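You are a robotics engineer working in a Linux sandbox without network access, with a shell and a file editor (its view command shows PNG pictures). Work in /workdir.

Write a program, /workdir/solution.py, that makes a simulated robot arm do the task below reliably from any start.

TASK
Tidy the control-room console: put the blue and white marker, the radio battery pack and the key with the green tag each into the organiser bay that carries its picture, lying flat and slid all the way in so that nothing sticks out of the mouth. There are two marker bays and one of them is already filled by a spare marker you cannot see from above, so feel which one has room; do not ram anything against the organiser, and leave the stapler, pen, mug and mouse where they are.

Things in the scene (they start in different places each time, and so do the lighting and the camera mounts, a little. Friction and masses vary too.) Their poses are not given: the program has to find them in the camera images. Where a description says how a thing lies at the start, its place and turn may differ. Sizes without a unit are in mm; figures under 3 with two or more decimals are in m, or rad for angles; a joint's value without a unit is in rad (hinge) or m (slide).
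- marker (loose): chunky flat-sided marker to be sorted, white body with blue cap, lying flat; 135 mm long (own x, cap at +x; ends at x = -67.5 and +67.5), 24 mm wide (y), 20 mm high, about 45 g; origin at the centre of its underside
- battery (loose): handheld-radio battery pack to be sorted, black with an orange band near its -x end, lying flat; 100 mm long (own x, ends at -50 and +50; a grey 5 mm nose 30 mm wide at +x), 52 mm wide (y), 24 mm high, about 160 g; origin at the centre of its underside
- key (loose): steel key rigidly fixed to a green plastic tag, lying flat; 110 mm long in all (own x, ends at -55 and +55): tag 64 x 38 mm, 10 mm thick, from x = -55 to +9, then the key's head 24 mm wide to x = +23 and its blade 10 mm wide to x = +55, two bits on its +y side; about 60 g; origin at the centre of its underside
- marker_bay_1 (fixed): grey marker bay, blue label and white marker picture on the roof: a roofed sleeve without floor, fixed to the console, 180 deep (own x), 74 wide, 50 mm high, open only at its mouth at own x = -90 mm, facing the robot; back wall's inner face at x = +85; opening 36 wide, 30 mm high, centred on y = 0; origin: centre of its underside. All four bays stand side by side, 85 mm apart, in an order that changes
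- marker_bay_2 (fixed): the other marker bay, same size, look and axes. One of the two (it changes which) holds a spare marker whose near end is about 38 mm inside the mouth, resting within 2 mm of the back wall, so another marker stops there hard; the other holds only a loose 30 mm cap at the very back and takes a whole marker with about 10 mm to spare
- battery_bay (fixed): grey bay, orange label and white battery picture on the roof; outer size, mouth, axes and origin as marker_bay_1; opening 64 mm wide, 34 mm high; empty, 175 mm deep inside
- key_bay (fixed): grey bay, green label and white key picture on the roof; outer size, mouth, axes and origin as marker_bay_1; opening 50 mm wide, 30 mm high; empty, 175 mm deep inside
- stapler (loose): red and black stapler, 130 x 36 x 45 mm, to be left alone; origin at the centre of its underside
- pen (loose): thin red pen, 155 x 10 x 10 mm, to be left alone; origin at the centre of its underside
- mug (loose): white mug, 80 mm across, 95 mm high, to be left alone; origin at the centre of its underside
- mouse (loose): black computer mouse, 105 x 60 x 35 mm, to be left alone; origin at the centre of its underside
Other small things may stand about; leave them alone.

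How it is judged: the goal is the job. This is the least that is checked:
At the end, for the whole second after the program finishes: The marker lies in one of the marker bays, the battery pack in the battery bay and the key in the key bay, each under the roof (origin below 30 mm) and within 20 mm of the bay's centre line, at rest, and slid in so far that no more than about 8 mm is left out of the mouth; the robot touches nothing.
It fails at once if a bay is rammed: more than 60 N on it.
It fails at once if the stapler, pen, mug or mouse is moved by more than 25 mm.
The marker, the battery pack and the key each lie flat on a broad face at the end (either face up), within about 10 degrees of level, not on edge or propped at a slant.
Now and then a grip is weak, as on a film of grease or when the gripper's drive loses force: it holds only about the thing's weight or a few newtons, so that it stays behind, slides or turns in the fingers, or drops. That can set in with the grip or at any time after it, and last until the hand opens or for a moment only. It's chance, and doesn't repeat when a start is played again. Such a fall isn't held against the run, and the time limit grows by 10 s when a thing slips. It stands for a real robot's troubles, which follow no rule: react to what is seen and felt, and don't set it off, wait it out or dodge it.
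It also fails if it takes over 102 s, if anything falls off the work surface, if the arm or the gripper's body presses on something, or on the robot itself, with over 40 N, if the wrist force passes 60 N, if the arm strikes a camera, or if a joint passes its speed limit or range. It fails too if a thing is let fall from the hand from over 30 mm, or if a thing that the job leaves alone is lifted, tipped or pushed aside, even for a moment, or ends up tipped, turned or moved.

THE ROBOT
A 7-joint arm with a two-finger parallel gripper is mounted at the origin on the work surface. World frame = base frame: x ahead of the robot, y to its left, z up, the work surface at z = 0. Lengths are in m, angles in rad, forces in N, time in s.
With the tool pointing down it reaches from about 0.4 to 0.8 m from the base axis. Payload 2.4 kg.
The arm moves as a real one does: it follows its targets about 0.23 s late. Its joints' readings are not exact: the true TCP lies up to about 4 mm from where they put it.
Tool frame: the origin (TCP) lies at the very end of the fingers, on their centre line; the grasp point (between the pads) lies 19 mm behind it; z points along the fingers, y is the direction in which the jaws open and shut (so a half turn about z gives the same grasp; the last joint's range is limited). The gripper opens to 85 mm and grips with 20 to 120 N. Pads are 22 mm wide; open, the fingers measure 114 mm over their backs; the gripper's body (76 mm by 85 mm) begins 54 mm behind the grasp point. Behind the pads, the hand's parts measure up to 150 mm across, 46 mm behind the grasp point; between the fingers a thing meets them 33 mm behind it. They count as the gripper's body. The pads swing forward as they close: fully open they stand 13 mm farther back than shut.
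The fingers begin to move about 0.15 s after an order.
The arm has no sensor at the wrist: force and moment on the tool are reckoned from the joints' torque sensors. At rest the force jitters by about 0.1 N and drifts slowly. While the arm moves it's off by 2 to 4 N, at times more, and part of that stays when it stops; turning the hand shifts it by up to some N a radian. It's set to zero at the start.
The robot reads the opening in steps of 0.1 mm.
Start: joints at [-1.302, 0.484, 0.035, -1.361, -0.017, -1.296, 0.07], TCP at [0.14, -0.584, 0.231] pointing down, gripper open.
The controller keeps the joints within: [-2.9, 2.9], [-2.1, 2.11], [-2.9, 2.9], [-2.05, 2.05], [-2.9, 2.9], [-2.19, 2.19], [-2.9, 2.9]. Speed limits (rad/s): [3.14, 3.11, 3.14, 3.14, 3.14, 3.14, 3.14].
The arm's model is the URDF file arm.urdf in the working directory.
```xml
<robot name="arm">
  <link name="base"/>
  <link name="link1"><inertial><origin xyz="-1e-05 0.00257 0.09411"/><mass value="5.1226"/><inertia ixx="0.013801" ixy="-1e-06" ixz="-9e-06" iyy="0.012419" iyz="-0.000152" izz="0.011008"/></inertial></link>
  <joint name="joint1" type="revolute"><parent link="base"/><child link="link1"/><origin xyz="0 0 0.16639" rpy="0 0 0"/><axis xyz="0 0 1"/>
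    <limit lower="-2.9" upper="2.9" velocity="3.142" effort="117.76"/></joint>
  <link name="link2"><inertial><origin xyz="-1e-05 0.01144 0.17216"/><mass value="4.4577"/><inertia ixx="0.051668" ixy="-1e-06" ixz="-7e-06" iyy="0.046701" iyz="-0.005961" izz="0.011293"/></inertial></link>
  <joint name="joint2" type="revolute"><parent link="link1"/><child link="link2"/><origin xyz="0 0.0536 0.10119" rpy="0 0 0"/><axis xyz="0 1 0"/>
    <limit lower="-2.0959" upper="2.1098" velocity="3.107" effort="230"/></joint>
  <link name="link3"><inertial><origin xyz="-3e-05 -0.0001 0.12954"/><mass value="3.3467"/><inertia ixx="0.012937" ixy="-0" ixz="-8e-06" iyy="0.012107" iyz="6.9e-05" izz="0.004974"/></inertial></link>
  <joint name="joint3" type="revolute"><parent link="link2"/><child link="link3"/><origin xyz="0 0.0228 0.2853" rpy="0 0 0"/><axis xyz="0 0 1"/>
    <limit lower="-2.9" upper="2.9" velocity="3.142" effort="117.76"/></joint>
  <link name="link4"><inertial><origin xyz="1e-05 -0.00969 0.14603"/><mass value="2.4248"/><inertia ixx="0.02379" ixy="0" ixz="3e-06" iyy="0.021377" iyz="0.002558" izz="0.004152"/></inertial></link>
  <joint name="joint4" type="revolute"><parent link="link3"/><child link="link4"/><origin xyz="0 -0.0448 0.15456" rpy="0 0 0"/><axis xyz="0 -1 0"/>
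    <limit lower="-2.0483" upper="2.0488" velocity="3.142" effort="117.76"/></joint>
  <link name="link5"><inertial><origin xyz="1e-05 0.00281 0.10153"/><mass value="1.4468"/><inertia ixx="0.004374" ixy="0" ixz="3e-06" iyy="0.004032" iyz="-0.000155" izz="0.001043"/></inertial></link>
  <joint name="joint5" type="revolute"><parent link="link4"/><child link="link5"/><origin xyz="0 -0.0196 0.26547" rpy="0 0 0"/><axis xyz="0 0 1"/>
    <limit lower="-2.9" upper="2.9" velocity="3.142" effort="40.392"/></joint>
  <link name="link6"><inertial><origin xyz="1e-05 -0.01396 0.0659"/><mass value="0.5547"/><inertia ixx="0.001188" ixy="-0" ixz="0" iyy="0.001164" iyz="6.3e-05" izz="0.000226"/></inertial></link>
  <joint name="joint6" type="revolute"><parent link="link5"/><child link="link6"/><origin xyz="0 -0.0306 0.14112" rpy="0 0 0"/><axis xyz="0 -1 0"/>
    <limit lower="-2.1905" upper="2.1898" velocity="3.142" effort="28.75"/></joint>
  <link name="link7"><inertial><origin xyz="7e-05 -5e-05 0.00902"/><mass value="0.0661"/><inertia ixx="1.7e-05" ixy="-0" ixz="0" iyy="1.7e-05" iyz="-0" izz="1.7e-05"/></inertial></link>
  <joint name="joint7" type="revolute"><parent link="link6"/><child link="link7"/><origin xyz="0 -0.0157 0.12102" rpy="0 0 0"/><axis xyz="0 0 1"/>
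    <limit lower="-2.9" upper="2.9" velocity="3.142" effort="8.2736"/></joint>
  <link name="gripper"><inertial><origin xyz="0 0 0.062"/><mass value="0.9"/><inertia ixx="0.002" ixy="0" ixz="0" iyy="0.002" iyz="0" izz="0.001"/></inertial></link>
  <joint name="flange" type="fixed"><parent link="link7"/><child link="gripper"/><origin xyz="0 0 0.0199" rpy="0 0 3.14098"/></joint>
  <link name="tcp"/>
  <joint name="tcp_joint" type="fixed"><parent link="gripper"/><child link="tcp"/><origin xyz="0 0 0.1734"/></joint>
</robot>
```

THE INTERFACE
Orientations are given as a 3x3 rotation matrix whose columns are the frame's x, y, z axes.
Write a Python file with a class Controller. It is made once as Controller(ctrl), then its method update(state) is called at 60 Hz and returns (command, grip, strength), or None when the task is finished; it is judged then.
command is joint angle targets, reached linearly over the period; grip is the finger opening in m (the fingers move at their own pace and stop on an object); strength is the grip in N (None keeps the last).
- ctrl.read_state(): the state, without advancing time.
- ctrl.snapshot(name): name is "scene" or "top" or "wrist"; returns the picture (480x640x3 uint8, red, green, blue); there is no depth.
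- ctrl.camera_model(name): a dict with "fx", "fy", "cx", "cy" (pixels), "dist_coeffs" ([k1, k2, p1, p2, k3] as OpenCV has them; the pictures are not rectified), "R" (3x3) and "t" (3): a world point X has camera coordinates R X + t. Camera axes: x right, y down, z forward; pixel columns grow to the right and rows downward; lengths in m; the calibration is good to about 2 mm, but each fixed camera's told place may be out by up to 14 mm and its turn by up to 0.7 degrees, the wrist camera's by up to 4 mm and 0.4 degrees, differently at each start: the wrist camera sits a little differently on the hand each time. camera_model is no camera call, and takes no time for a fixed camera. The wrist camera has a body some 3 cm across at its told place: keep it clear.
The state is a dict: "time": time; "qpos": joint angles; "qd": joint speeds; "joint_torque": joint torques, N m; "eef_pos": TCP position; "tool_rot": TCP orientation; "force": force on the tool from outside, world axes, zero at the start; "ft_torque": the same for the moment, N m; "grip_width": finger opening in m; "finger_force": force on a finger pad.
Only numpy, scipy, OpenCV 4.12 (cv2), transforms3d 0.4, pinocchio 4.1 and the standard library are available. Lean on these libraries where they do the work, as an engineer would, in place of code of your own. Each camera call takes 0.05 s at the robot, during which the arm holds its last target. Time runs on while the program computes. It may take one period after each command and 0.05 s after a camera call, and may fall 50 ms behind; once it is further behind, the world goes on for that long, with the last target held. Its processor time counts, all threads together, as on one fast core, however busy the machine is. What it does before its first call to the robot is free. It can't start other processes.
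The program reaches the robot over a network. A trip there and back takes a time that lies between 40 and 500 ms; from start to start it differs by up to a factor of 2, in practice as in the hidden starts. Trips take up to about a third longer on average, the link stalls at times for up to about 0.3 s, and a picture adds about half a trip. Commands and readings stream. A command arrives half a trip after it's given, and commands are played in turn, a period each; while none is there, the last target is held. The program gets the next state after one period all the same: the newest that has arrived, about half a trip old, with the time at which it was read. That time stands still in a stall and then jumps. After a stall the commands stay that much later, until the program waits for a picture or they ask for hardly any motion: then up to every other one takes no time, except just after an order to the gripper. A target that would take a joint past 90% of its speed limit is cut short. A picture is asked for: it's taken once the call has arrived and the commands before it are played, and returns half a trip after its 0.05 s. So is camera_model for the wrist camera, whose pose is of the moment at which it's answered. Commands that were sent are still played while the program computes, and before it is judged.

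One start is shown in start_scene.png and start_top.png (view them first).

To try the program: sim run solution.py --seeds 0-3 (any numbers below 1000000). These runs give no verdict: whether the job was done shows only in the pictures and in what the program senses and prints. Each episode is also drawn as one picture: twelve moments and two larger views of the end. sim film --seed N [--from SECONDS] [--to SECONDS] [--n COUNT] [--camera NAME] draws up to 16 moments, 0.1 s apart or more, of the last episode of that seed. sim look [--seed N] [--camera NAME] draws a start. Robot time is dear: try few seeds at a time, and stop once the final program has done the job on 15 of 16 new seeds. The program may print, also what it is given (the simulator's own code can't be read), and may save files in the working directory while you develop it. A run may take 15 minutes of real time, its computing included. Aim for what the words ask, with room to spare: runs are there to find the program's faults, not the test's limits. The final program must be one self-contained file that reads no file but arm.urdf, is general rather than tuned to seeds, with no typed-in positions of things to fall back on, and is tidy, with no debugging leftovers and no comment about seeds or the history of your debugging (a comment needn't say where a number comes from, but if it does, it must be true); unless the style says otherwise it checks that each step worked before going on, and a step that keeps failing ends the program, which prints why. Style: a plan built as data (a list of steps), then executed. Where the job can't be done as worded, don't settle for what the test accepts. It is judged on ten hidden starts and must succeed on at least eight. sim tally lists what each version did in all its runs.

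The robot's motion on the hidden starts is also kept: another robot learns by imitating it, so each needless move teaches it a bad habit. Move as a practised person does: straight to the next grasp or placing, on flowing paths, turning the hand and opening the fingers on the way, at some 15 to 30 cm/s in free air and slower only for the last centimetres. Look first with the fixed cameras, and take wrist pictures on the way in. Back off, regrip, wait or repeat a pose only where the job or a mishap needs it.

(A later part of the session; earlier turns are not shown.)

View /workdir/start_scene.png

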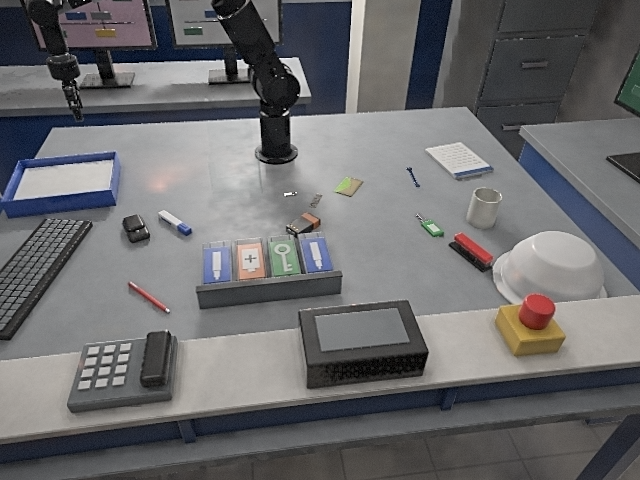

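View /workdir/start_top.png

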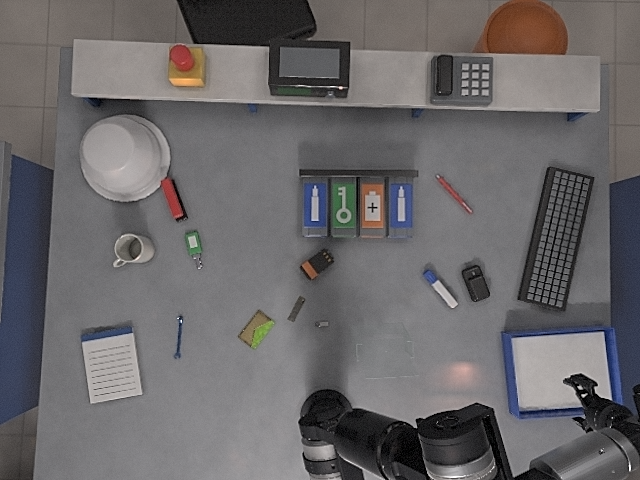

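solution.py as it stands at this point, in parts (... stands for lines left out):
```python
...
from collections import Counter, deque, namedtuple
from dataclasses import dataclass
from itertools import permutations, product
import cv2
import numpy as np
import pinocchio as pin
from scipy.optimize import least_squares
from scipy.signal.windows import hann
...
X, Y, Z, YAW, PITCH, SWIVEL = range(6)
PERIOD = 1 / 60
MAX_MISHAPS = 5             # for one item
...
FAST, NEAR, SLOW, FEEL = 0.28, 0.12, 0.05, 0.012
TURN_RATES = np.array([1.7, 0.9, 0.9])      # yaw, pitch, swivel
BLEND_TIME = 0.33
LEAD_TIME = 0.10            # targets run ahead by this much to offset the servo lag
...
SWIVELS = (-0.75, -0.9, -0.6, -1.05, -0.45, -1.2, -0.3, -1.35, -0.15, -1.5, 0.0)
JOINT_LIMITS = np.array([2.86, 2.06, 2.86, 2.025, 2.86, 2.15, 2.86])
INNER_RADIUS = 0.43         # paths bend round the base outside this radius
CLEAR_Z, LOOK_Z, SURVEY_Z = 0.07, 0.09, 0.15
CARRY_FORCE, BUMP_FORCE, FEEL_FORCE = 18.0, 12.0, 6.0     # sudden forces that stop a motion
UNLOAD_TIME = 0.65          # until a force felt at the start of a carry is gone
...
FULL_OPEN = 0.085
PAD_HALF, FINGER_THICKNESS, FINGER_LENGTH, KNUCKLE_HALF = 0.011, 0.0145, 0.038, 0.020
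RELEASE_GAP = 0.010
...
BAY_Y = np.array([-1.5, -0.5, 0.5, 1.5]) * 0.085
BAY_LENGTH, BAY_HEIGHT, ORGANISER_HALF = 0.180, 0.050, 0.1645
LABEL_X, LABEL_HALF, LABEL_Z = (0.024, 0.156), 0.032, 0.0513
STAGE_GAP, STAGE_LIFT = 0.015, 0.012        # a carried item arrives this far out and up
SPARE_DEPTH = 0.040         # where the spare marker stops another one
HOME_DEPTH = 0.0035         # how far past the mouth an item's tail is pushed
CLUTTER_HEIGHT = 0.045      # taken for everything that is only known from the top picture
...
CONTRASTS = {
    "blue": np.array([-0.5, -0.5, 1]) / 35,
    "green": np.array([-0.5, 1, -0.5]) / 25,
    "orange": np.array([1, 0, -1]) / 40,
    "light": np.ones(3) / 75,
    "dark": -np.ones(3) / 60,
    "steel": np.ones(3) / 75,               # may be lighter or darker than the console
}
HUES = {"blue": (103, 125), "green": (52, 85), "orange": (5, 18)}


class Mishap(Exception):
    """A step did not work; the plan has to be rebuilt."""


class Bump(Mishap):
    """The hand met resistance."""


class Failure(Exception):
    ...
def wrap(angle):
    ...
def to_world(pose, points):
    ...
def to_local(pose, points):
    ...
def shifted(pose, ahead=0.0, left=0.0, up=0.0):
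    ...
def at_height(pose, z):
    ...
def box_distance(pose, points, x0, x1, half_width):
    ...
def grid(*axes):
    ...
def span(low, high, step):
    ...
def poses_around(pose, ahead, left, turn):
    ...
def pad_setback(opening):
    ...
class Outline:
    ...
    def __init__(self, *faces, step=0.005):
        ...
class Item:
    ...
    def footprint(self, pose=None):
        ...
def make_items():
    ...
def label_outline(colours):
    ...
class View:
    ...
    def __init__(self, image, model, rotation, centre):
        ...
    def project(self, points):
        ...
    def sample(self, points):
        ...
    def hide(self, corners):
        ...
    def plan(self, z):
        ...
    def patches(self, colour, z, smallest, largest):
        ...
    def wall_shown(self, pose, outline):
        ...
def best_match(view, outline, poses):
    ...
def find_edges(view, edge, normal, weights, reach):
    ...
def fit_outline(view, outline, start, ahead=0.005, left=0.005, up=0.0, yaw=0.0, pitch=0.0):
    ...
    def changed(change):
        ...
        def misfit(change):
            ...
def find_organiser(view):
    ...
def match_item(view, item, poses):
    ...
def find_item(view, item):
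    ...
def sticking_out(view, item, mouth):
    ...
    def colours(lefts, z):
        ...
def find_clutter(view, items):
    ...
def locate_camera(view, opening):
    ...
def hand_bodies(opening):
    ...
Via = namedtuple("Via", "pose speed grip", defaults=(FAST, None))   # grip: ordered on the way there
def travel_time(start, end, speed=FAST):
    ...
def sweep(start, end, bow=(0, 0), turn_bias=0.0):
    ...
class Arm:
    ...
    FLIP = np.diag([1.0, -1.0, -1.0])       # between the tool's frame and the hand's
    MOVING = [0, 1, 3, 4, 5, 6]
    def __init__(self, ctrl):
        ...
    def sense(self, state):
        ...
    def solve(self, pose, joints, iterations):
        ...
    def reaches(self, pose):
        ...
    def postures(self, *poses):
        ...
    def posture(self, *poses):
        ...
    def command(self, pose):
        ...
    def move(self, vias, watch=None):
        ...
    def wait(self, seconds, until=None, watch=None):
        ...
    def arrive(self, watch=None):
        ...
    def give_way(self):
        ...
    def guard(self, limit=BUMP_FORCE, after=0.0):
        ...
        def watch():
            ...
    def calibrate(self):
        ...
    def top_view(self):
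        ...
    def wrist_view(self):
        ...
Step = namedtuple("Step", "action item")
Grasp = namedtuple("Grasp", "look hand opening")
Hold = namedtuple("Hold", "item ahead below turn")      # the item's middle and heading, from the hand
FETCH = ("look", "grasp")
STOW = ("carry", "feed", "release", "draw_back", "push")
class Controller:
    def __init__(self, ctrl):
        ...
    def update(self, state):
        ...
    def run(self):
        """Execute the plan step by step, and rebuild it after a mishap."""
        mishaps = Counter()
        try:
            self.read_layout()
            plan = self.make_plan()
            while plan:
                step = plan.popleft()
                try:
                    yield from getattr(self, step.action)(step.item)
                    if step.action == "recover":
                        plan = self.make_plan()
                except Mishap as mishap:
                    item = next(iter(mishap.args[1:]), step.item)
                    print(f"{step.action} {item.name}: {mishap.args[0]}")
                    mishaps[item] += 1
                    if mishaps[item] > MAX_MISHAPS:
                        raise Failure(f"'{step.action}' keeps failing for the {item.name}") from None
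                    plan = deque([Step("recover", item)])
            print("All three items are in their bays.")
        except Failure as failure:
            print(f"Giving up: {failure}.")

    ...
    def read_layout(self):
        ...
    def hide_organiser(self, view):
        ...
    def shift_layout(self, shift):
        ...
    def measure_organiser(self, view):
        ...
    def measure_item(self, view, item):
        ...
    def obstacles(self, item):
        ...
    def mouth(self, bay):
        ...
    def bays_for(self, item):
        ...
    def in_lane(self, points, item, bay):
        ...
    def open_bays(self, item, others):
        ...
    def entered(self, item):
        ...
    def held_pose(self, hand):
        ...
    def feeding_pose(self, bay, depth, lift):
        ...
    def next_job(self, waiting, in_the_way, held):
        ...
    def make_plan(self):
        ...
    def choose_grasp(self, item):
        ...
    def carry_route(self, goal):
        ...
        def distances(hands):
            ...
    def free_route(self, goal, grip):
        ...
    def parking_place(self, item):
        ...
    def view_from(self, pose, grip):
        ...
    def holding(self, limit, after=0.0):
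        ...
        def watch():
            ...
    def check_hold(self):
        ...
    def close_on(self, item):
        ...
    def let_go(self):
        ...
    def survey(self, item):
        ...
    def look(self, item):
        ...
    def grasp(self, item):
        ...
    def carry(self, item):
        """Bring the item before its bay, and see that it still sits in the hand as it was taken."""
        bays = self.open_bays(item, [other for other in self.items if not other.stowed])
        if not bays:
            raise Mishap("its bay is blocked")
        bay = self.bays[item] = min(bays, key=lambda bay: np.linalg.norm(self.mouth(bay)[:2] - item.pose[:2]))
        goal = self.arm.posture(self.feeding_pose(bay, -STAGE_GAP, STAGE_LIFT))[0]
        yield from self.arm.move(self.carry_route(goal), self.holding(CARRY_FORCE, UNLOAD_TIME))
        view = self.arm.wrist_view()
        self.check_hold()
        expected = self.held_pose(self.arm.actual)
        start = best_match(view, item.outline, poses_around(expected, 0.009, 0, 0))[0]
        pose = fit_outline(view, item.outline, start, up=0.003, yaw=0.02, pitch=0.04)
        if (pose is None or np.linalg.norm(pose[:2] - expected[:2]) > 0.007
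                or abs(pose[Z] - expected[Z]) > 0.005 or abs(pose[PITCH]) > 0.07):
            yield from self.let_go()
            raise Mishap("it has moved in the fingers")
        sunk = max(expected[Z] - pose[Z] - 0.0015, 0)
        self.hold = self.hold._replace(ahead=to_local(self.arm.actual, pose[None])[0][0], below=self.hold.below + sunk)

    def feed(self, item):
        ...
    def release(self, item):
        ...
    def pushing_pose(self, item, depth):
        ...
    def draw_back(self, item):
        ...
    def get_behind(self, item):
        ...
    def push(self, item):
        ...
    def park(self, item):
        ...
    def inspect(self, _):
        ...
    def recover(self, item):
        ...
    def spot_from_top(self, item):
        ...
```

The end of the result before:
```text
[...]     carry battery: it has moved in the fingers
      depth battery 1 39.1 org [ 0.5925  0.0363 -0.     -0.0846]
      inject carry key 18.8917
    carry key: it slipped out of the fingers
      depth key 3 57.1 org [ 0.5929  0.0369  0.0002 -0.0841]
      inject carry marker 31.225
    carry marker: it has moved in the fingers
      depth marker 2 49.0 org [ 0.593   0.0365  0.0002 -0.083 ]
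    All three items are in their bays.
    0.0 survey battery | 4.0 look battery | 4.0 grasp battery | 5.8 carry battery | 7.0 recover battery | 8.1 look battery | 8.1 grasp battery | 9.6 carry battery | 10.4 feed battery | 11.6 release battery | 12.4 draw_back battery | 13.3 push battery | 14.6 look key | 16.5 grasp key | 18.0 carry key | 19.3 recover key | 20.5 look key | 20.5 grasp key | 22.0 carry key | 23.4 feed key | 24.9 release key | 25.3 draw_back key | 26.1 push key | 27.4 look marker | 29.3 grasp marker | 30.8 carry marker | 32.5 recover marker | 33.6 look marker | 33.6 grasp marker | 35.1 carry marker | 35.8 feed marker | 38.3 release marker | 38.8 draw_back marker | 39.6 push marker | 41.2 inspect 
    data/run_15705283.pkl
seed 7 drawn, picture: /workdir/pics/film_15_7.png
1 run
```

```bash
cd /workdir; python3 show.py data/run_15649061.pkl 1 2 3 4 | head -8
```

View /workdir/pics/a.png

View /workdir/pics/b.png

```text
0 survey marker 4.3 [ 0.6234 -0.0121  0.      0.14    0.    ] [-0.0001  0.0008  0.0013 -0.0115  0.    ]
1 survey marker 4.3 [0.5324 0.0711 0.0013 1.0496 0.    ] [-0.0003 -0.0012  0.      0.0283  0.    ]
2 carry marker 8.3 [0.5239 0.1032 0.0133 3.2488 0.    ] [-0.0009  0.     -0.0052  0.0001  0.0777]
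3 recover marker 9.6 [0.5239 0.1032 0.0013 3.2488 0.    ] [-0.0011  0.0002  0.      0.0215  0.    ]
4 carry marker 11.8 [0.5278 0.1045 0.0126 3.2688 0.    ] [-0.0017  0.     -0.0005  0.0047 -0.0269]
5 release marker 15.3 [ 0.6232 -0.0112  0.0013  0.1285  0.    ] [-0.0005 -0.0008 -0.0005  0.0028  0.    ]
6 release marker 15.3 [0.5775 0.1114 0.0008 3.27   0.    ] [-0.0005 -0.0001  0.      0.      0.    ]
7 carry marker 17.4 [ 0.5449 -0.0644  0.0129  3.2719  0.    ] [-0.0015 -0.     -0.0046 -0.      0.0666]
```

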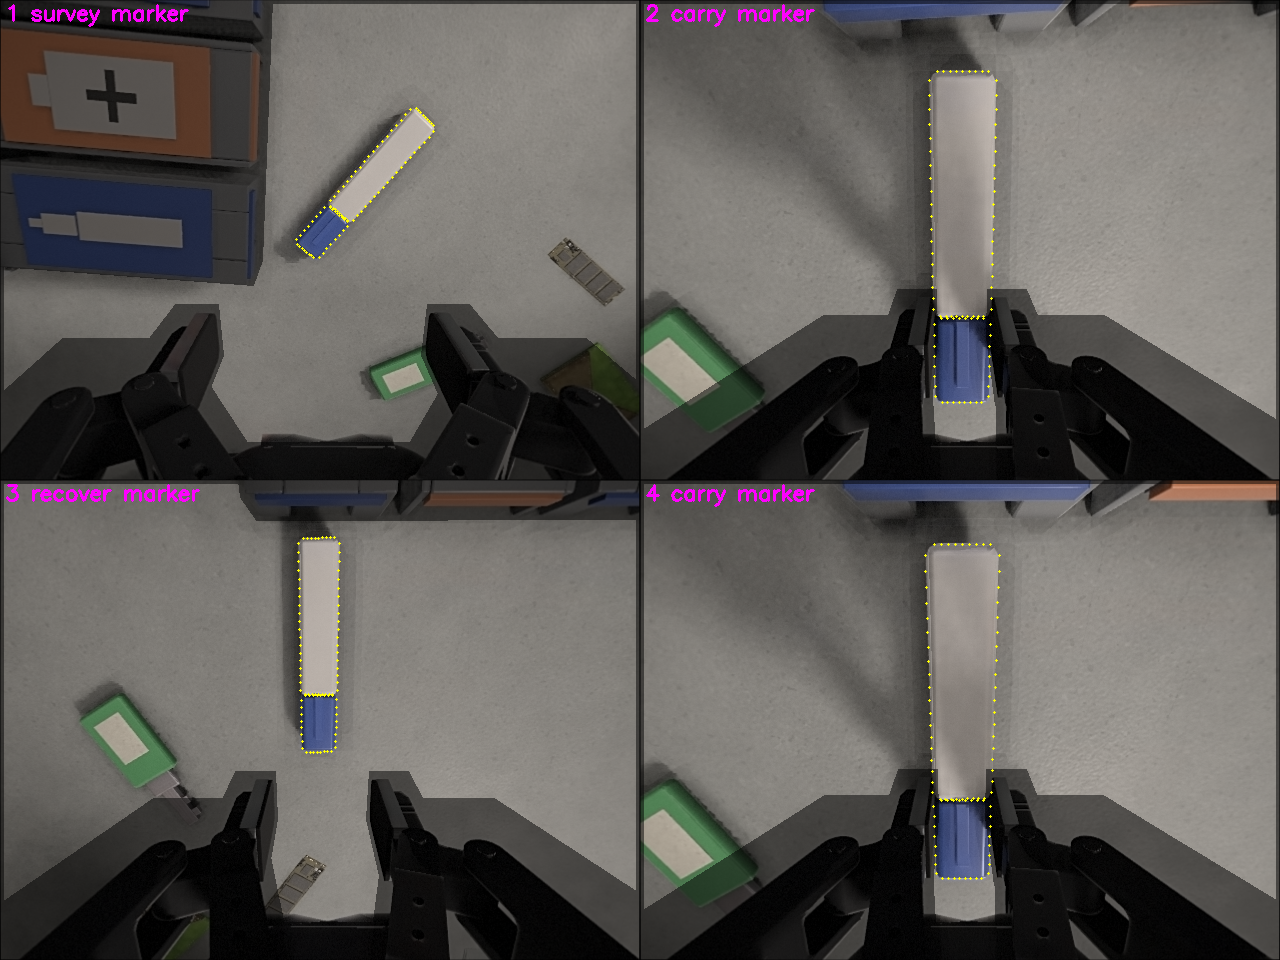

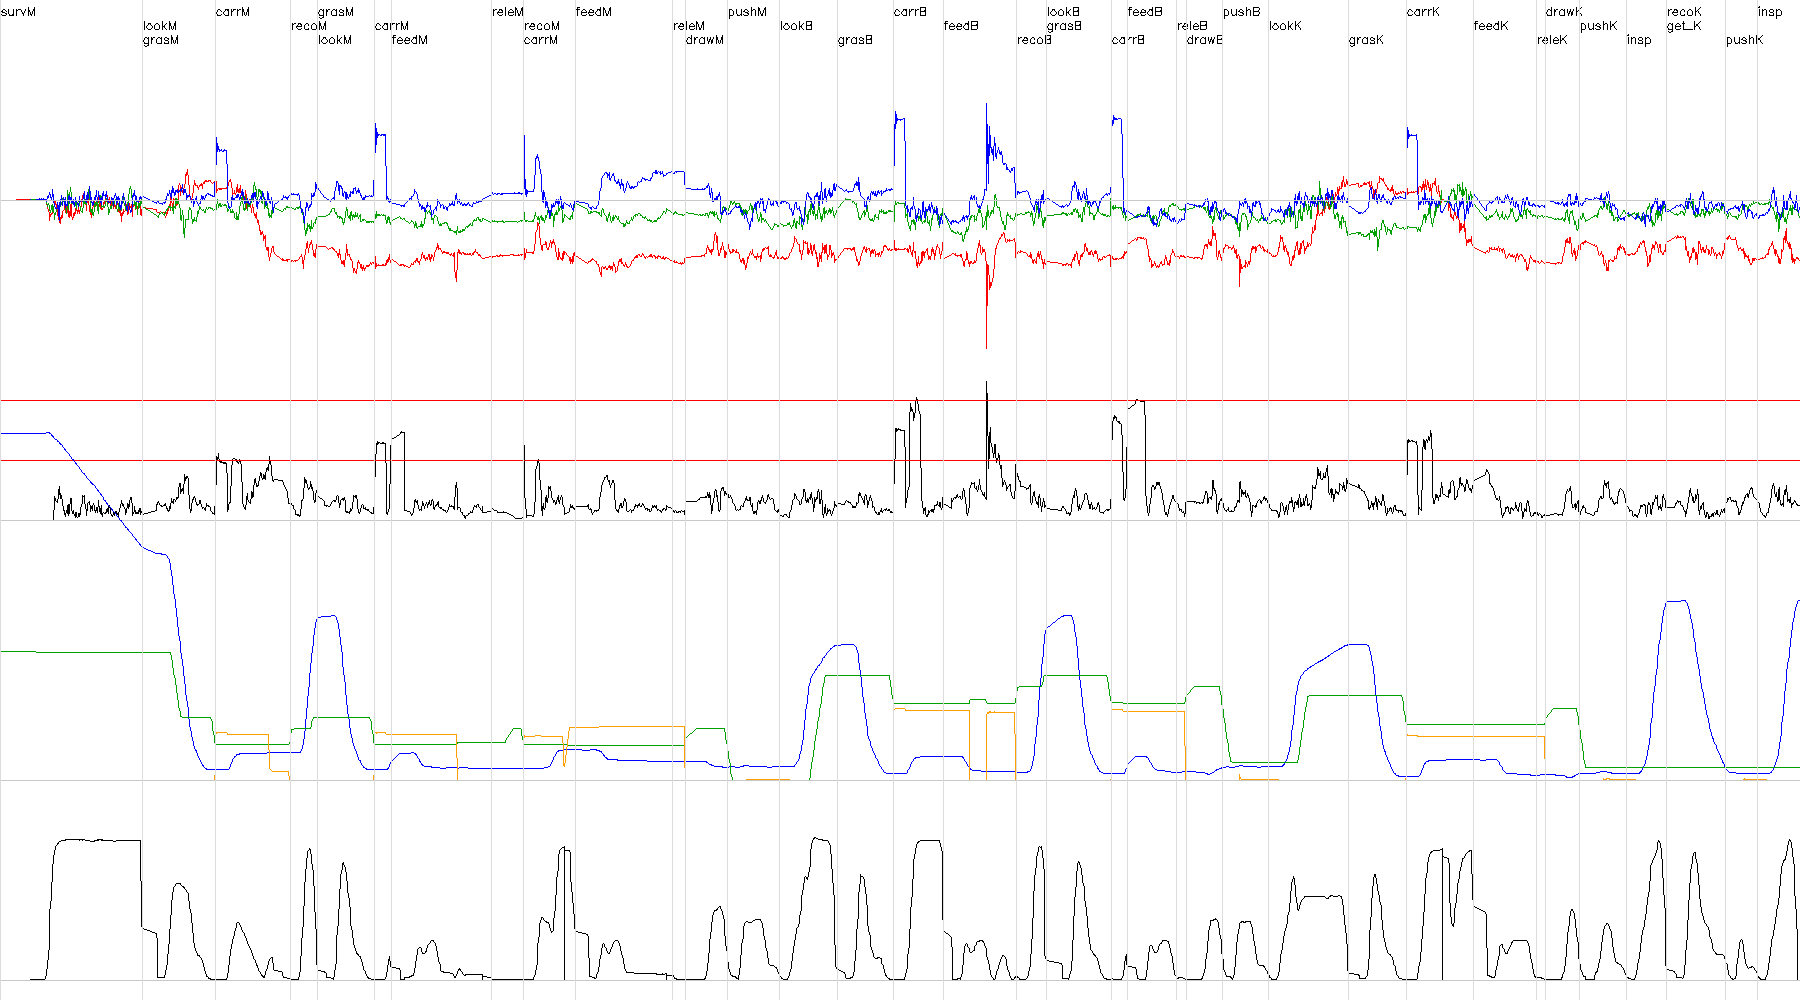

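```bash
cd /workdir; python3 - <<'E'
s=open('solution.py').read()
def rep(a,b):
    global s
    assert a in s,a
    s=s.replace(a,b)
rep('''    """A step did not work; the plan has to be rebuilt."""
''','''    """A step did not work, for its own item or the one named; the plan has to be rebuilt."""

    def __init__(self, reason, item=None):
        super().__init__(reason)
        self.item = item
''')
rep("next(iter(mishap.args[1:]), step.item)","mishap.item or step.item")
rep("{mishap.args[0]}","{mishap}")
rep("abs(pose[PITCH]) > 0.07","abs(pose[PITCH]) > 0.06")
open('solution.py','w').write(s)
E
cat > x3.py <<'E'
_i=_C.inspect
def inspect(s,_):
    yield from _i(s,_)
    p=shifted(s.organiser,-0.10,0,0.06); p[PITCH]=0.45
    v=yield from s.view_from(s.arm.posture(p)[0],0.085)
    s.measure_organiser(v)
    out=[]
    for it in s.items:
        P=to_world(s.mouth(s.bays[it]),grid(span(-.01,.02,.0001)[::-1],span(-.03,.03,.0001)[::-1],[0])).reshape(301,601,3)
        im=(255*(v.sample(P)[0]/255)**.7).astype(np.uint8); im[200,::6]=(255,0,0); im[150,::12]=(255,255,0); out.append(im)
    cv2.imwrite('pics/mouth_%d.png'%(time.time()*1000%1e6),np.hstack(out)[...,::-1])
_C.inspect=inspect
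E
python3 mkdev.py x3.py; sim run dev.py --seeds 14-15; python3 -c "
import cv2,glob,numpy as np
cv2.imwrite('pics/a.png',np.vstack([cv2.imread(f) for f in glob.glob('pics/mouth_*')]))"; awk 'length>120' solution.py; sed -n '/^# -* the job/,$p' solution.py
```

View /workdir/pics/a.png

```text
seed 14: ran (41.74 s, 0.41 s of it while the program computed)
  peaks (forces smoothed over 0.04 s; joint_speed as a share of its limit): {'wrist_N': 11.95, 'joint_speed': 0.7}
  printed:
      org [0.625  0.0335 0.0018 0.115  0.    ] ('blue', 'blue', 'green', 'orange') cam [0.0828 0.0019 0.1415]
      depth key 2 58.3 org [0.6238 0.0334 0.0004 0.1111]
    feed marker: this bay is taken
      depth marker 0 49.6 org [0.6244 0.033  0.0005 0.1122]
      depth battery 3 39.7 org [0.6237 0.0337 0.0006 0.1118]
    All three items are in their bays.
    0.0 survey key | 4.3 look key | 4.3 grasp key | 6.3 carry key | 7.5 feed key | 9.1 release key | 9.7 draw_back key | 10.6 push key | 11.9 look marker | 14.3 grasp marker | 15.8 carry marker | 17.7 feed marker | 19.7 recover marker | 19.7 carry marker | 21.3 feed marker | 23.8 release marker | 24.4 draw_back marker | 25.4 push marker | 27.0 look battery | 29.0 grasp battery | 30.5 carry battery | 33.0 feed battery | 34.3 release battery | 35.0 draw_back battery | 36.0 push battery | 37.4 inspect 
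    data/run_15784364.pkl
seed 15: ran (39.09 s, 0.57 s of it while the program computed)
  peaks (forces smoothed over 0.04 s; joint_speed as a share of its limit): {'wrist_N': 7.38, 'joint_speed': 0.51}
  printed:
      org [ 0.6348 -0.0042  0.0023 -0.1357  0.    ] ('blue', 'orange', 'green', 'blue') cam [ 0.0804 -0.0026  0.1398]
      depth battery 1 38.9 org [ 0.6339 -0.0047  0.     -0.1333]
      depth marker 3 50.7 org [ 0.6337 -0.0042  0.0003 -0.1315]
      depth key 2 56.7 org [ 0.6337 -0.0046  0.0001 -0.1325]
    All three items are in their bays.
    0.0 survey battery | 4.3 look battery | 4.3 grasp battery | 6.3 carry battery | 7.7 feed battery | 9.1 release battery | 9.7 draw_back battery | 10.6 push battery | 12.2 look marker | 14.7 grasp marker | 16.2 carry marker | 17.6 feed marker | 20.1 release marker | 20.7 draw_back marker | 21.7 push marker | 23.3 look key | 26.5 grasp key | 28.0 carry key | 30.4 feed key | 32.0 release key | 32.6 draw_back key | 33.4 push key | 34.8 inspect 
    data/run_15783539.pkl
seed 14 drawn, picture: /workdir/pics/film_17_14.png
seed 15 drawn, picture: /workdir/pics/film_17_15.png
2 run
    return best_match(view, item.outline, np.vstack([poses_around(pose, 0.006, 0.006, 0.1) for pose in (rough, reverse)]))
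# ---------------------------------------------------------------- the job

Step = namedtuple("Step", "action item")
Grasp = namedtuple("Grasp", "look hand opening")
Hold = namedtuple("Hold", "item ahead below turn")      # the item's middle and heading, from the hand

FETCH = ("look", "grasp")
STOW = ("carry", "feed", "release", "draw_back", "push")


class Controller:
    def __init__(self, ctrl):
        self.items = make_items()
        self.arm = Arm(ctrl)
        self.organiser = self.colours = self.clutter = None
        self.surveyed = False       # the organiser has been measured with the wrist camera
        self.top_error = np.zeros(3)        # what the wrist camera adds to places in the top picture
        self.measured = set()       # items whose pose no longer comes from the top picture
        self.in_view = None         # the item just measured from where the hand is
        self.hold = None
        self.bays = {}              # item -> the bay it is on its way to, or in
        self.full = set()
        self.program = self.run()

    def update(self, state):
        self.arm.sense(state)
        try:
            next(self.program)
        except StopIteration:
            return None
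        return self.arm.joints.copy(), self.arm.grip, self.arm.strength

    def run(self):
        """Execute the plan step by step, and rebuild it after a mishap."""
        mishaps = Counter()
        try:
            self.read_layout()
            plan = self.make_plan()
            while plan:
                step = plan.popleft()
                try:
                    yield from getattr(self, step.action)(step.item)
                    if step.action == "recover":
                        plan = self.make_plan()
                except Mishap as mishap:
                    item = mishap.item or step.item
                    print(f"{step.action} {item.name}: {mishap}")
                    mishaps[item] += 1
                    if mishaps[item] > MAX_MISHAPS:
                        raise Failure(f"'{step.action}' keeps failing for the {item.name}") from None
                    plan = deque([Step("recover", item)])
            print("All three items are in their bays.")
        except Failure as failure:
            print(f"Giving up: {failure}.")

    # ------------------------------------------------------------ the scene

    def read_layout(self):
        view = self.arm.top_view()
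        self.arm.calibrate()
        self.organiser, self.colours = find_organiser(view)
        self.hide_organiser(view)
        for item in self.items:
            item.pose, score = find_item(view, item)
            if score < 0.45:
                raise Failure(f"the {item.name} is not in the top picture")
        clutter = find_clutter(view, self.items)
        self.clutter = clutter[box_distance(self.organiser, clutter, 0, BAY_LENGTH, ORGANISER_HALF) > 0.02]

    def hide_organiser(self, view):
        corners = grid([-0.005, BAY_LENGTH], [-ORGANISER_HALF, ORGANISER_HALF], [0, BAY_HEIGHT])
        view.hide(to_world(self.organiser, corners))

    def shift_layout(self, shift):
        """Correct all that is only known from the top picture."""
        self.top_error += shift
        self.clutter[:, :2] += shift[:2]
        for item in set(self.items) - self.measured:
            item.pose[:3] += shift

    def measure_organiser(self, view):
        outline = label_outline(self.colours)
        if self.surveyed:
            pose = fit_outline(view, outline, self.organiser, up=0.004, yaw=0.005)
        else:
            start = best_match(view, outline, poses_around(self.organiser, 0.036, 0.036, 0))[0]
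            pose = fit_outline(view, outline, start, up=0.004, yaw=0.03)
            if pose is not None:
                self.shift_layout(pose[:3] - self.organiser[:3])
        if pose is not None:
            self.organiser, self.surveyed = pose, True

    def measure_item(self, view, item):
        """Refine the pose of an item that lies on the console; returns whether it was seen."""
        self.hide_organiser(view)
        nearby = poses_around(at_height(item.pose, self.organiser[Z]), 0.018, 0.018, 0.05)
        for search in (lambda: match_item(view, item, nearby), lambda: find_item(view, item)):
            start, score = search()
            if score < 0.5:
                continue
            pose = fit_outline(view, item.outline, at_height(start, self.organiser[Z]), yaw=0.05)
            if pose is not None:
                shift = np.r_[pose[:2] - item.pose[:2], 0]
                if item not in self.measured and np.linalg.norm(shift) < 0.012:
                    self.shift_layout(shift)
                item.pose, self.in_view = pose, item
                self.measured.add(item)
                return True
        return False

    def obstacles(self, item):
        """Points (x, y, height) on everything in the way of handling an item."""
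        xs, ys = span(0, BAY_LENGTH, 0.008), span(-ORGANISER_HALF, ORGANISER_HALF, 0.008)
        walls = np.vstack([grid([0], ys, [BAY_HEIGHT]), grid(xs, ys[[0, -1]], [BAY_HEIGHT]),
                           grid(xs[::3], ys[::3], [BAY_HEIGHT])])
        others = [other.footprint() for other in self.items if other is not item and not other.stowed]
        return np.vstack([self.clutter, to_world(self.organiser, walls), *others])

    def mouth(self, bay):
        return shifted(self.organiser, left=BAY_Y[bay])

    def bays_for(self, item):
        return [bay for bay, colour in enumerate(self.colours) if colour == item.colour and bay not in self.full]

    def in_lane(self, points, item, bay):
        """Whether points lie in the strip that hand and item need in front of a bay."""
        half_width = (item.width + RELEASE_GAP) / 2 + FINGER_THICKNESS
        return box_distance(self.mouth(bay), points, -item.length - STAGE_GAP, 0, half_width).min() < 0.008

    def open_bays(self, item, others):
        return [bay for bay in self.bays_for(item)
                if not any(self.in_lane(other.footprint(), item, bay) for other in others if other is not item)]

    def entered(self, item):
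        """The bay that an item's nose is in and how deep, or (None, 0)."""
        ahead, left = to_local(self.organiser, to_world(item.pose, grid([-item.length / 2, item.length / 2], [0], [0])))
        depth, bay = ahead.max(), int(np.abs(BAY_Y - left[ahead.argmax()]).argmin())
        inside = depth > 0 and np.abs(left - BAY_Y[bay]).max() < 0.025
        return (bay, depth) if inside else (None, 0.0)

    def held_pose(self, hand):
        pose = shifted(hand[:5], self.hold.ahead, up=-self.hold.below)
        pose[YAW] += self.hold.turn
        return pose

    def feeding_pose(self, bay, depth, lift):
        """The hand's pose that has the held item's nose at a depth in a bay."""
        nose = self.hold.ahead + self.hold.item.length / 2
        return shifted(self.mouth(bay), depth - nose, up=self.hold.below + lift)

    # ------------------------------------------------------------ planning

    def next_job(self, waiting, in_the_way, held):
        """Which item to handle next, and the actions for it."""
        jobs = []
        for item in waiting:
            bay, depth = self.entered(item)
            bays = self.open_bays(item, in_the_way)
            blocks = item in in_the_way and any(self.in_lane(item.footprint(), other, lane) for other in waiting
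                                                if other is not item for lane in self.bays_for(other))
            if item is held:
                rank, actions = 0, STOW if bays else ("park",)
            elif bay in self.bays_for(item):
                self.bays[item] = bay
                rank, actions = 1, ("get_behind", "push") if depth > item.feed_depth - 0.003 else FETCH + STOW[1:]
            elif bays == self.bays_for(item):
                rank, actions = 2, FETCH + STOW
            elif blocks:
                rank, actions = (3, FETCH + STOW) if bays else (4, FETCH + ("park",))
            else:
                continue
            distance = box_distance(self.organiser, item.footprint(), 0, 0, 0.1).min()
            jobs.append(((rank, distance), item, actions))
        return min(jobs, key=lambda job: job[0])[1:]

    def make_plan(self):
        """The steps that finish the job.  Items that block each other's bays are put aside first."""
        waiting = [item for item in self.items if not item.stowed]
        in_the_way, held, steps = set(waiting), self.hold and self.hold.item, []
        while waiting:
            item, actions = self.next_job(waiting, in_the_way, held)
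            steps += [Step(action, item) for action in actions]
            in_the_way.discard(item)
            held = None
            if actions[-1] == "push":
                waiting.remove(item)
        if not self.surveyed:
            steps.insert(0, Step("survey", steps[0].item))
        return deque(steps + [Step("inspect", None)])

    def choose_grasp(self, item):
        """The grasp with room for the fingers that takes the least turning."""
        obstacles = self.obstacles(item)
        obstacles = obstacles[np.linalg.norm(obstacles[:, :2] - item.pose[:2], axis=1) < 0.15]
        rise = obstacles[:, Z] - item.pose[Z] - item.tip_height - FINGER_LENGTH
        flare = np.maximum(1.3 * rise, 0)       # above the pads, the fingers' backs slope outward
        half_length = np.where(rise > -0.003, KNUCKLE_HALF, PAD_HALF)
        turns = (0, np.pi) if item.reversible else (0,)
        if self.entered(item)[0] is not None and item.reversible:
            turns = [min(turns, key=lambda turn: abs(wrap(item.pose[YAW] + turn - self.organiser[YAW])))]
        options = []
        for turn, (rank, offset) in product(turns, enumerate(item.grasp_offsets)):
            pose = shifted(item.pose + [0, 0, 0, turn, 0], -offset, up=item.tip_height - pad_setback(item.width))
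            for (look, hand), gap in product(self.arm.postures(at_height(shifted(pose, -0.022), LOOK_Z), pose),
                                             (0.009, 0.005)):
                half_width = item.width / 2 + gap + FINGER_THICKNESS + flare
                room = box_distance(hand, obstacles, -half_length, half_length, half_width).min(initial=1)
                cost = (abs(hand[YAW] - self.arm.pose[YAW]) + abs(hand[YAW] - self.organiser[YAW])
                        + 0.3 * rank - 50 * gap + 600 * max(0.008 - room, 0) + 5 * (room == 0))
                options.append((cost, Grasp(look, hand, item.width + 2 * gap)))
        if not options:
            raise Failure(f"the {item.name} is out of reach")
        return min(options, key=lambda option: option[0])[1]

    def carry_route(self, goal):
        """Vias that bring the held item to a hand pose, quickly and no higher than need be."""
        item, start, vias = self.hold.item, self.arm.pose, []
        bay, depth = self.entered(item)
        if bay is not None:
            start = self.arm.posture(at_height(shifted(start, -depth - STAGE_GAP), start[Z] + 0.002))[0]
            vias.append(Via(start, NEAR))
        obstacles = self.obstacles(item)
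        obstacles = obstacles[box_distance(sweep(start, goal), obstacles, 0, 0, 0).min(0) < 0.2]

        def distances(hands):
            ends = self.hold.ahead - item.length / 2, self.hold.ahead + item.length / 2
            return np.minimum(box_distance(hands, obstacles, *ends, item.width / 2),
                              box_distance(hands, obstacles, -PAD_HALF, PAD_HALF, item.width / 2 + FINGER_THICKNESS))

        margin = np.clip(0.7 * distances(np.array([start, goal])).min(0), 0.001, 0.015)
        backward = -np.array([np.cos(self.organiser[YAW]), np.sin(self.organiser[YAW])])
        routes = []
        for bow, turn_bias in product((0, 0.035, 0.07), (0, -0.9, 0.9)):
            hands = sweep(start, goal, bow * backward, turn_bias)
            tops = np.where(distances(hands) < margin, obstacles[:, Z], self.organiser[Z])
            tops = tops.max(1, initial=self.organiser[Z])
            progress = np.r_[0, np.cumsum(travel_time(hands[:-1], hands[1:]))]
            ramps = (tops - 0.15 * np.maximum(np.abs(progress[:, None] - progress) - 0.1, 0)).max(1)
            ridge = np.minimum(np.maximum.accumulate(ramps), np.maximum.accumulate(ramps[::-1])[::-1])
            hands[:, Z] = ridge + self.hold.below + STAGE_LIFT
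            routes.append((progress[-1] + 20 * ridge.max() + 0.1 * abs(turn_bias), hands))
        hands = min(routes, key=lambda route: route[0])[1]
        return vias + [Via(hands[0], NEAR), *map(Via, hands[1:]), Via(goal, NEAR)]

    def free_route(self, goal, grip):
        """Vias for the empty hand: up and clear of the organiser, then across to a pose."""
        start, vias = self.arm.pose, []
        if start[Z] < CLEAR_Z:
            if start[PITCH] > 0.01:
                out = shifted(start, -0.028, up=0.012)
                out[PITCH] *= 0.7
                vias.append(Via(out, NEAR))
                start = shifted(out, -0.008)
                start[PITCH] *= 0.4
            start = at_height(start, CLEAR_Z)
            vias.append(Via(start))
        return vias + [Via(pose, FAST, grip) for pose in sweep(start, goal)[1:]]

    def parking_place(self, item):
        """The nearest hand pose that lays the held item down clear of everything and of all lanes."""
        obstacles = self.obstacles(item)
        lanes = [(other, bay) for other in self.items if other is not item and not other.stowed
                 for bay in self.bays_for(other)]
        places = to_world(self.organiser, grid(span(-0.13, -0.04, 0.015), span(-0.45, 0.45, 0.02), [self.hold.below]))
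        ends = self.hold.ahead - item.length / 2, self.hold.ahead + item.length / 2
        for place in sorted(places, key=lambda place: np.linalg.norm(place - self.arm.pose[:3])):
            hand = np.r_[place, self.organiser[YAW], 0]
            spot = to_world(hand, grid(span(*ends, 0.01), [-item.width / 2 - 0.008, item.width / 2 + 0.008], [0]))
            if (box_distance(hand, obstacles, *ends, item.width / 2 + 0.02).min() > 0.012
                    and not any(self.in_lane(spot, *lane) for lane in lanes)
                    and any(self.arm.postures(shifted(hand, -0.025)))):
                return self.arm.posture(hand)[0]
        raise Failure(f"there is no free place to put the {item.name} aside")

    # ------------------------------------------------------------ shared motions and checks

    def view_from(self, pose, grip):
        yield from self.arm.move(self.free_route(pose, grip))
        yield from self.arm.wait(0.12)
        return self.arm.wrist_view()

    def holding(self, limit, after=0.0):
        """A watch for the held item leaving the fingers or meeting something."""
        guard = self.arm.guard(limit, after)

        def watch():
            self.check_hold()
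            guard()
        return watch

    def check_hold(self):
        """Keep track of the place below the held item, which is where it would fall."""
        item = self.hold.item
        if self.arm.opening < item.width - 0.006:
            self.hold = None
            raise Mishap("it slipped out of the fingers")
        item.pose = at_height(self.held_pose(self.arm.actual), self.organiser[Z])
        item.pose[PITCH] = 0

    def close_on(self, item):
        """Grip the item that lies between the fingers."""
        arm = self.arm
        arm.grip, arm.strength = 0.0, item.strength
        yield from arm.wait(1.2, lambda: arm.opening < item.width - 0.006 or (
            arm.opening < item.width + 0.002 and arm.state["finger_force"] > 0.4 * item.strength))
        if abs(arm.opening - item.width) > 0.003:
            width, arm.grip = arm.opening, min(max(arm.opening, item.width) + RELEASE_GAP, FULL_OPEN)
            yield from arm.wait(0.5)
            raise Mishap(f"the fingers closed to {1000 * width:.0f} mm")
        turn = np.pi * (abs(wrap(item.pose[YAW] - arm.pose[YAW])) > np.pi / 2)
        self.hold = Hold(item, to_local(arm.pose, item.pose[None])[0][0], arm.pose[Z] - item.pose[Z], turn)

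    def let_go(self):
        item, self.hold = self.hold.item, None
        self.arm.grip = item.width + RELEASE_GAP
        opened = yield from self.arm.wait(2.0, lambda: self.arm.opening > item.width + 0.002)
        if not opened:
            raise Failure("the fingers do not open")

    # ------------------------------------------------------------ steps

    def survey(self, item):
        """On the way to the first item, measure the organiser, and the item if it lies near."""
        grasp = self.choose_grasp(item)
        ahead, left = to_local(self.organiser, item.pose[None])
        aim = shifted(self.organiser, np.clip(ahead[0] / 2, -0.04, 0), np.clip(left[0], -0.13, 0.13), SURVEY_Z)
        aim[YAW] += np.clip(grasp.hand[YAW] - aim[YAW], -1.5, 1.5)
        view = yield from self.view_from(self.arm.posture(shifted(aim, -0.045))[0], FULL_OPEN)
        self.measure_organiser(view)
        if not self.surveyed:
            raise Mishap("the organiser's labels are not in the wrist picture")
        self.measure_item(view, item)

    def look(self, item):
        """Measure an item from above its grasp, unless that has just been done."""
        if self.in_view is not item:
            grasp = self.choose_grasp(item)
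            view = yield from self.view_from(grasp.look, grasp.opening)
            if not self.measure_item(view, item):
                raise Mishap("it is not where it was")

    def grasp(self, item):
        grasp, self.in_view = self.choose_grasp(item), None
        turning = abs(grasp.hand[YAW] - self.arm.pose[YAW]) > 0.3 or self.arm.grip > grasp.opening + 0.01
        above = at_height(grasp.hand, CLEAR_Z if turning else 0.055)
        vias = [Via(pose, FAST, grasp.opening) for pose in sweep(self.arm.pose, above)[1:]]
        vias += [Via(shifted(grasp.hand, up=0.018), 0.18), Via(grasp.hand, SLOW)]
        yield from self.arm.move(vias, self.arm.guard())
        yield from self.close_on(item)

    def carry(self, item):
        """Bring the item before its bay, and see that it still sits in the hand as it was taken."""
        bays = self.open_bays(item, [other for other in self.items if not other.stowed])
        if not bays:
            raise Mishap("its bay is blocked")
        bay = self.bays[item] = min(bays, key=lambda bay: np.linalg.norm(self.mouth(bay)[:2] - item.pose[:2]))
        goal = self.arm.posture(self.feeding_pose(bay, -STAGE_GAP, STAGE_LIFT))[0]
        yield from self.arm.move(self.carry_route(goal), self.holding(CARRY_FORCE, UNLOAD_TIME))
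        view = self.arm.wrist_view()
        self.check_hold()
        expected = self.held_pose(self.arm.actual)
        start = best_match(view, item.outline, poses_around(expected, 0.009, 0, 0))[0]
        pose = fit_outline(view, item.outline, start, up=0.003, yaw=0.02, pitch=0.04)
        if (pose is None or np.linalg.norm(pose[:2] - expected[:2]) > 0.007
                or abs(pose[Z] - expected[Z]) > 0.005 or abs(pose[PITCH]) > 0.06):
            yield from self.let_go()
            raise Mishap("it has moved in the fingers")
        sunk = max(expected[Z] - pose[Z] - 0.0015, 0)
        self.hold = self.hold._replace(ahead=to_local(self.arm.actual, pose[None])[0][0], below=self.hold.below + sunk)

    def feed(self, item):
        """Slide the held item's nose into the bay.  A marker feels its way past the spare's place."""
        arm, bay = self.arm, self.bays[item]
        depth = min(item.feed_depth, self.hold.ahead + item.length / 2 - KNUCKLE_HALF - 0.005)
        stations = [(-0.005, 0.003, NEAR), (0.006, 0.0025, SLOW), (depth, 0.0015, 0.08)]
        if item.name == "marker":
            stations[2:] = [(SPARE_DEPTH - 0.008, 0.002, 0.08), (depth, 0.0015, FEEL)]
        bay_entered, already = self.entered(item)
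        stations = [station for station in stations[:-1] if bay_entered is None or station[0] > already] + stations[-1:]
        hands = arm.posture(*(self.feeding_pose(bay, *station[:2]) for station in stations))
        watch = self.holding(FEEL_FORCE if item.name == "marker" else BUMP_FORCE)
        try:
            yield from arm.move([Via(hand, station[2]) for hand, station in zip(hands, stations)], watch)
            yield from arm.arrive(watch)
        except Bump:
            if item.name == "marker" and self.entered(item)[1] > SPARE_DEPTH - 0.006:
                self.full = {bay}
                raise Mishap("this bay is taken") from None
            yield from arm.move([Via(shifted(arm.pose, -0.01), SLOW)])
            yield from self.let_go()
            raise

    def release(self, item):
        """Let go, and see how deep the item really lies: in a weak grip it may have stayed behind."""
        expected = self.entered(item)[1]
        yield from self.let_go()
        view = self.arm.wrist_view()
        self.measure_organiser(view)
        self.hide_organiser(view)
        start = best_match(view, item.outline, poses_around(at_height(item.pose, self.organiser[Z]), 0.012, 0, 0))[0]
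        pose = fit_outline(view, item.outline, start, left=0)
        if pose is None:
            raise Mishap("it does not lie where it was let go")
        item.pose = pose
        depth = self.entered(item)[1]
        if item.name == "marker" and abs(depth - SPARE_DEPTH) < 0.0045:
            self.full = {self.bays[item]}
            yield from self.close_on(item)
            raise Mishap("this bay is taken, as the marker has slid back in the fingers")
        if depth < expected - 0.01:
            raise Mishap("it has stayed behind")

    def pushing_pose(self, item, depth):
        """The hand's pose, leaning back as far as it can, with the pads' front corner at a depth in a bay."""
        for pitch in item.push_pitch * np.array([1, 0.8, 0.6, 0.4, 0.2, 0]):
            pose = shifted(self.mouth(self.bays[item]), depth - PAD_HALF * np.cos(pitch),
                           up=item.push_height + PAD_HALF * np.sin(pitch))
            pose[PITCH] = pitch
            if self.arm.reaches(np.r_[shifted(pose, -0.006), SWIVELS[0]]):
                break
        return self.arm.posture(pose)[0]

    def draw_back(self, item):
        """Slide the open fingers off the item's tail, and close them behind it."""
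        tail = self.entered(item)[1] - item.length
        behind = self.pushing_pose(item, tail - 0.011)
        clear = behind + (self.arm.pose - behind) * 0.008 / np.linalg.norm((self.arm.pose - behind)[:3])
        yield from self.arm.move([Via(clear, 0.16), Via(behind, 0.08, item.push_opening)], self.arm.guard())
        if not (yield from self.arm.wait(1.5, lambda: self.arm.opening < item.width - 0.003)):
            self.arm.grip = item.width + RELEASE_GAP
            yield from self.arm.wait(0.5)
            raise Mishap("the fingers did not get behind it")

    def get_behind(self, item):
        """Come down behind an item that already lies deep enough in its bay."""
        behind, self.in_view = self.pushing_pose(item, self.entered(item)[1] - item.length - 0.012), None
        yield from self.arm.move(self.free_route(at_height(behind, CLEAR_Z), item.push_opening)
                                 + [Via(at_height(behind, 0.03), NEAR), Via(behind, SLOW)], self.arm.guard())

    def push(self, item):
        """Push the item's tail just past the mouth; it is in if the fingertips get there freely."""
        arm, mouth = self.arm, self.mouth(self.bays[item])
        nearly, home = (self.pushing_pose(item, depth) for depth in (HOME_DEPTH - 0.01, HOME_DEPTH))
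        try:
            yield from arm.move([Via(nearly, NEAR), Via(home, 0.025)], arm.guard())
            yield from arm.arrive(arm.guard(FEEL_FORCE))
        except Bump:
            short = to_local(arm.actual, home[None])[0][0]
            if short > HOME_DEPTH:
                item.pose[:2] = shifted(mouth, HOME_DEPTH - short + item.length / 2)[:2]
                raise
        item.pose[:2] = shifted(mouth, HOME_DEPTH + item.length / 2)[:2]
        item.stowed = True

    def park(self, item):
        """Put the held item aside, out of the way of the others."""
        place = self.parking_place(item)
        route = self.carry_route(shifted(place, up=STAGE_LIFT)) + [Via(shifted(place, up=0.002), SLOW)]
        yield from self.arm.move(route, self.holding(CARRY_FORCE, UNLOAD_TIME))
        item.pose = self.held_pose(place)
        yield from self.let_go()

    def inspect(self, _):
        """Withdraw, and see that nothing sticks out of a mouth."""
        left = to_local(self.organiser, self.arm.pose[None])[1][0]
        pose = shifted(self.organiser, -0.085, np.clip(left, -0.07, 0.07), 0.12)
        pose[PITCH] = 0.15
        view = yield from self.view_from(self.arm.posture(pose)[0], self.arm.grip)
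        for item in self.items:
            mouth = self.mouth(self.bays[item])
            length = sticking_out(view, item, mouth)
            if length:
                item.stowed = False
                item.pose[:2] = shifted(mouth, item.length / 2 - length)[:2]
                raise Mishap(f"it sticks out by {1000 * length:.0f} mm", item)

    def recover(self, item):
        """Find an item that is not in the hand: from just above, or else with the top camera."""
        bay, depth = self.entered(item)
        if self.hold is not None or not self.surveyed or depth > item.length - 0.03:
            return              # nothing is lost, or the item is known to lie nearly home
        heading = self.arm.pose[YAW] if bay is None else self.organiser[YAW]
        pose = shifted([*item.pose[:2], 0.11, heading, 0], -0.05)
        pose[:2] *= max(1, 0.39 / np.hypot(*pose[:2]))
        view = yield from self.view_from(self.arm.posture(pose)[0], item.width + 0.018)
        if self.measure_item(view, item) or self.spot_from_top(item):
            return
        yield from self.arm.move(self.free_route(self.arm.start, self.arm.grip))
        yield from self.arm.arrive()
        if not self.spot_from_top(item):
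            raise Failure(f"the {item.name} is nowhere to be seen")

    def spot_from_top(self, item):
        view = self.arm.top_view()
        view.centre = view.centre + self.top_error
        self.hide_organiser(view)
        pose, score = find_item(view, item)
        if score > 0.6:
            item.pose = at_height(pose, self.organiser[Z])
        return score > 0.6
```

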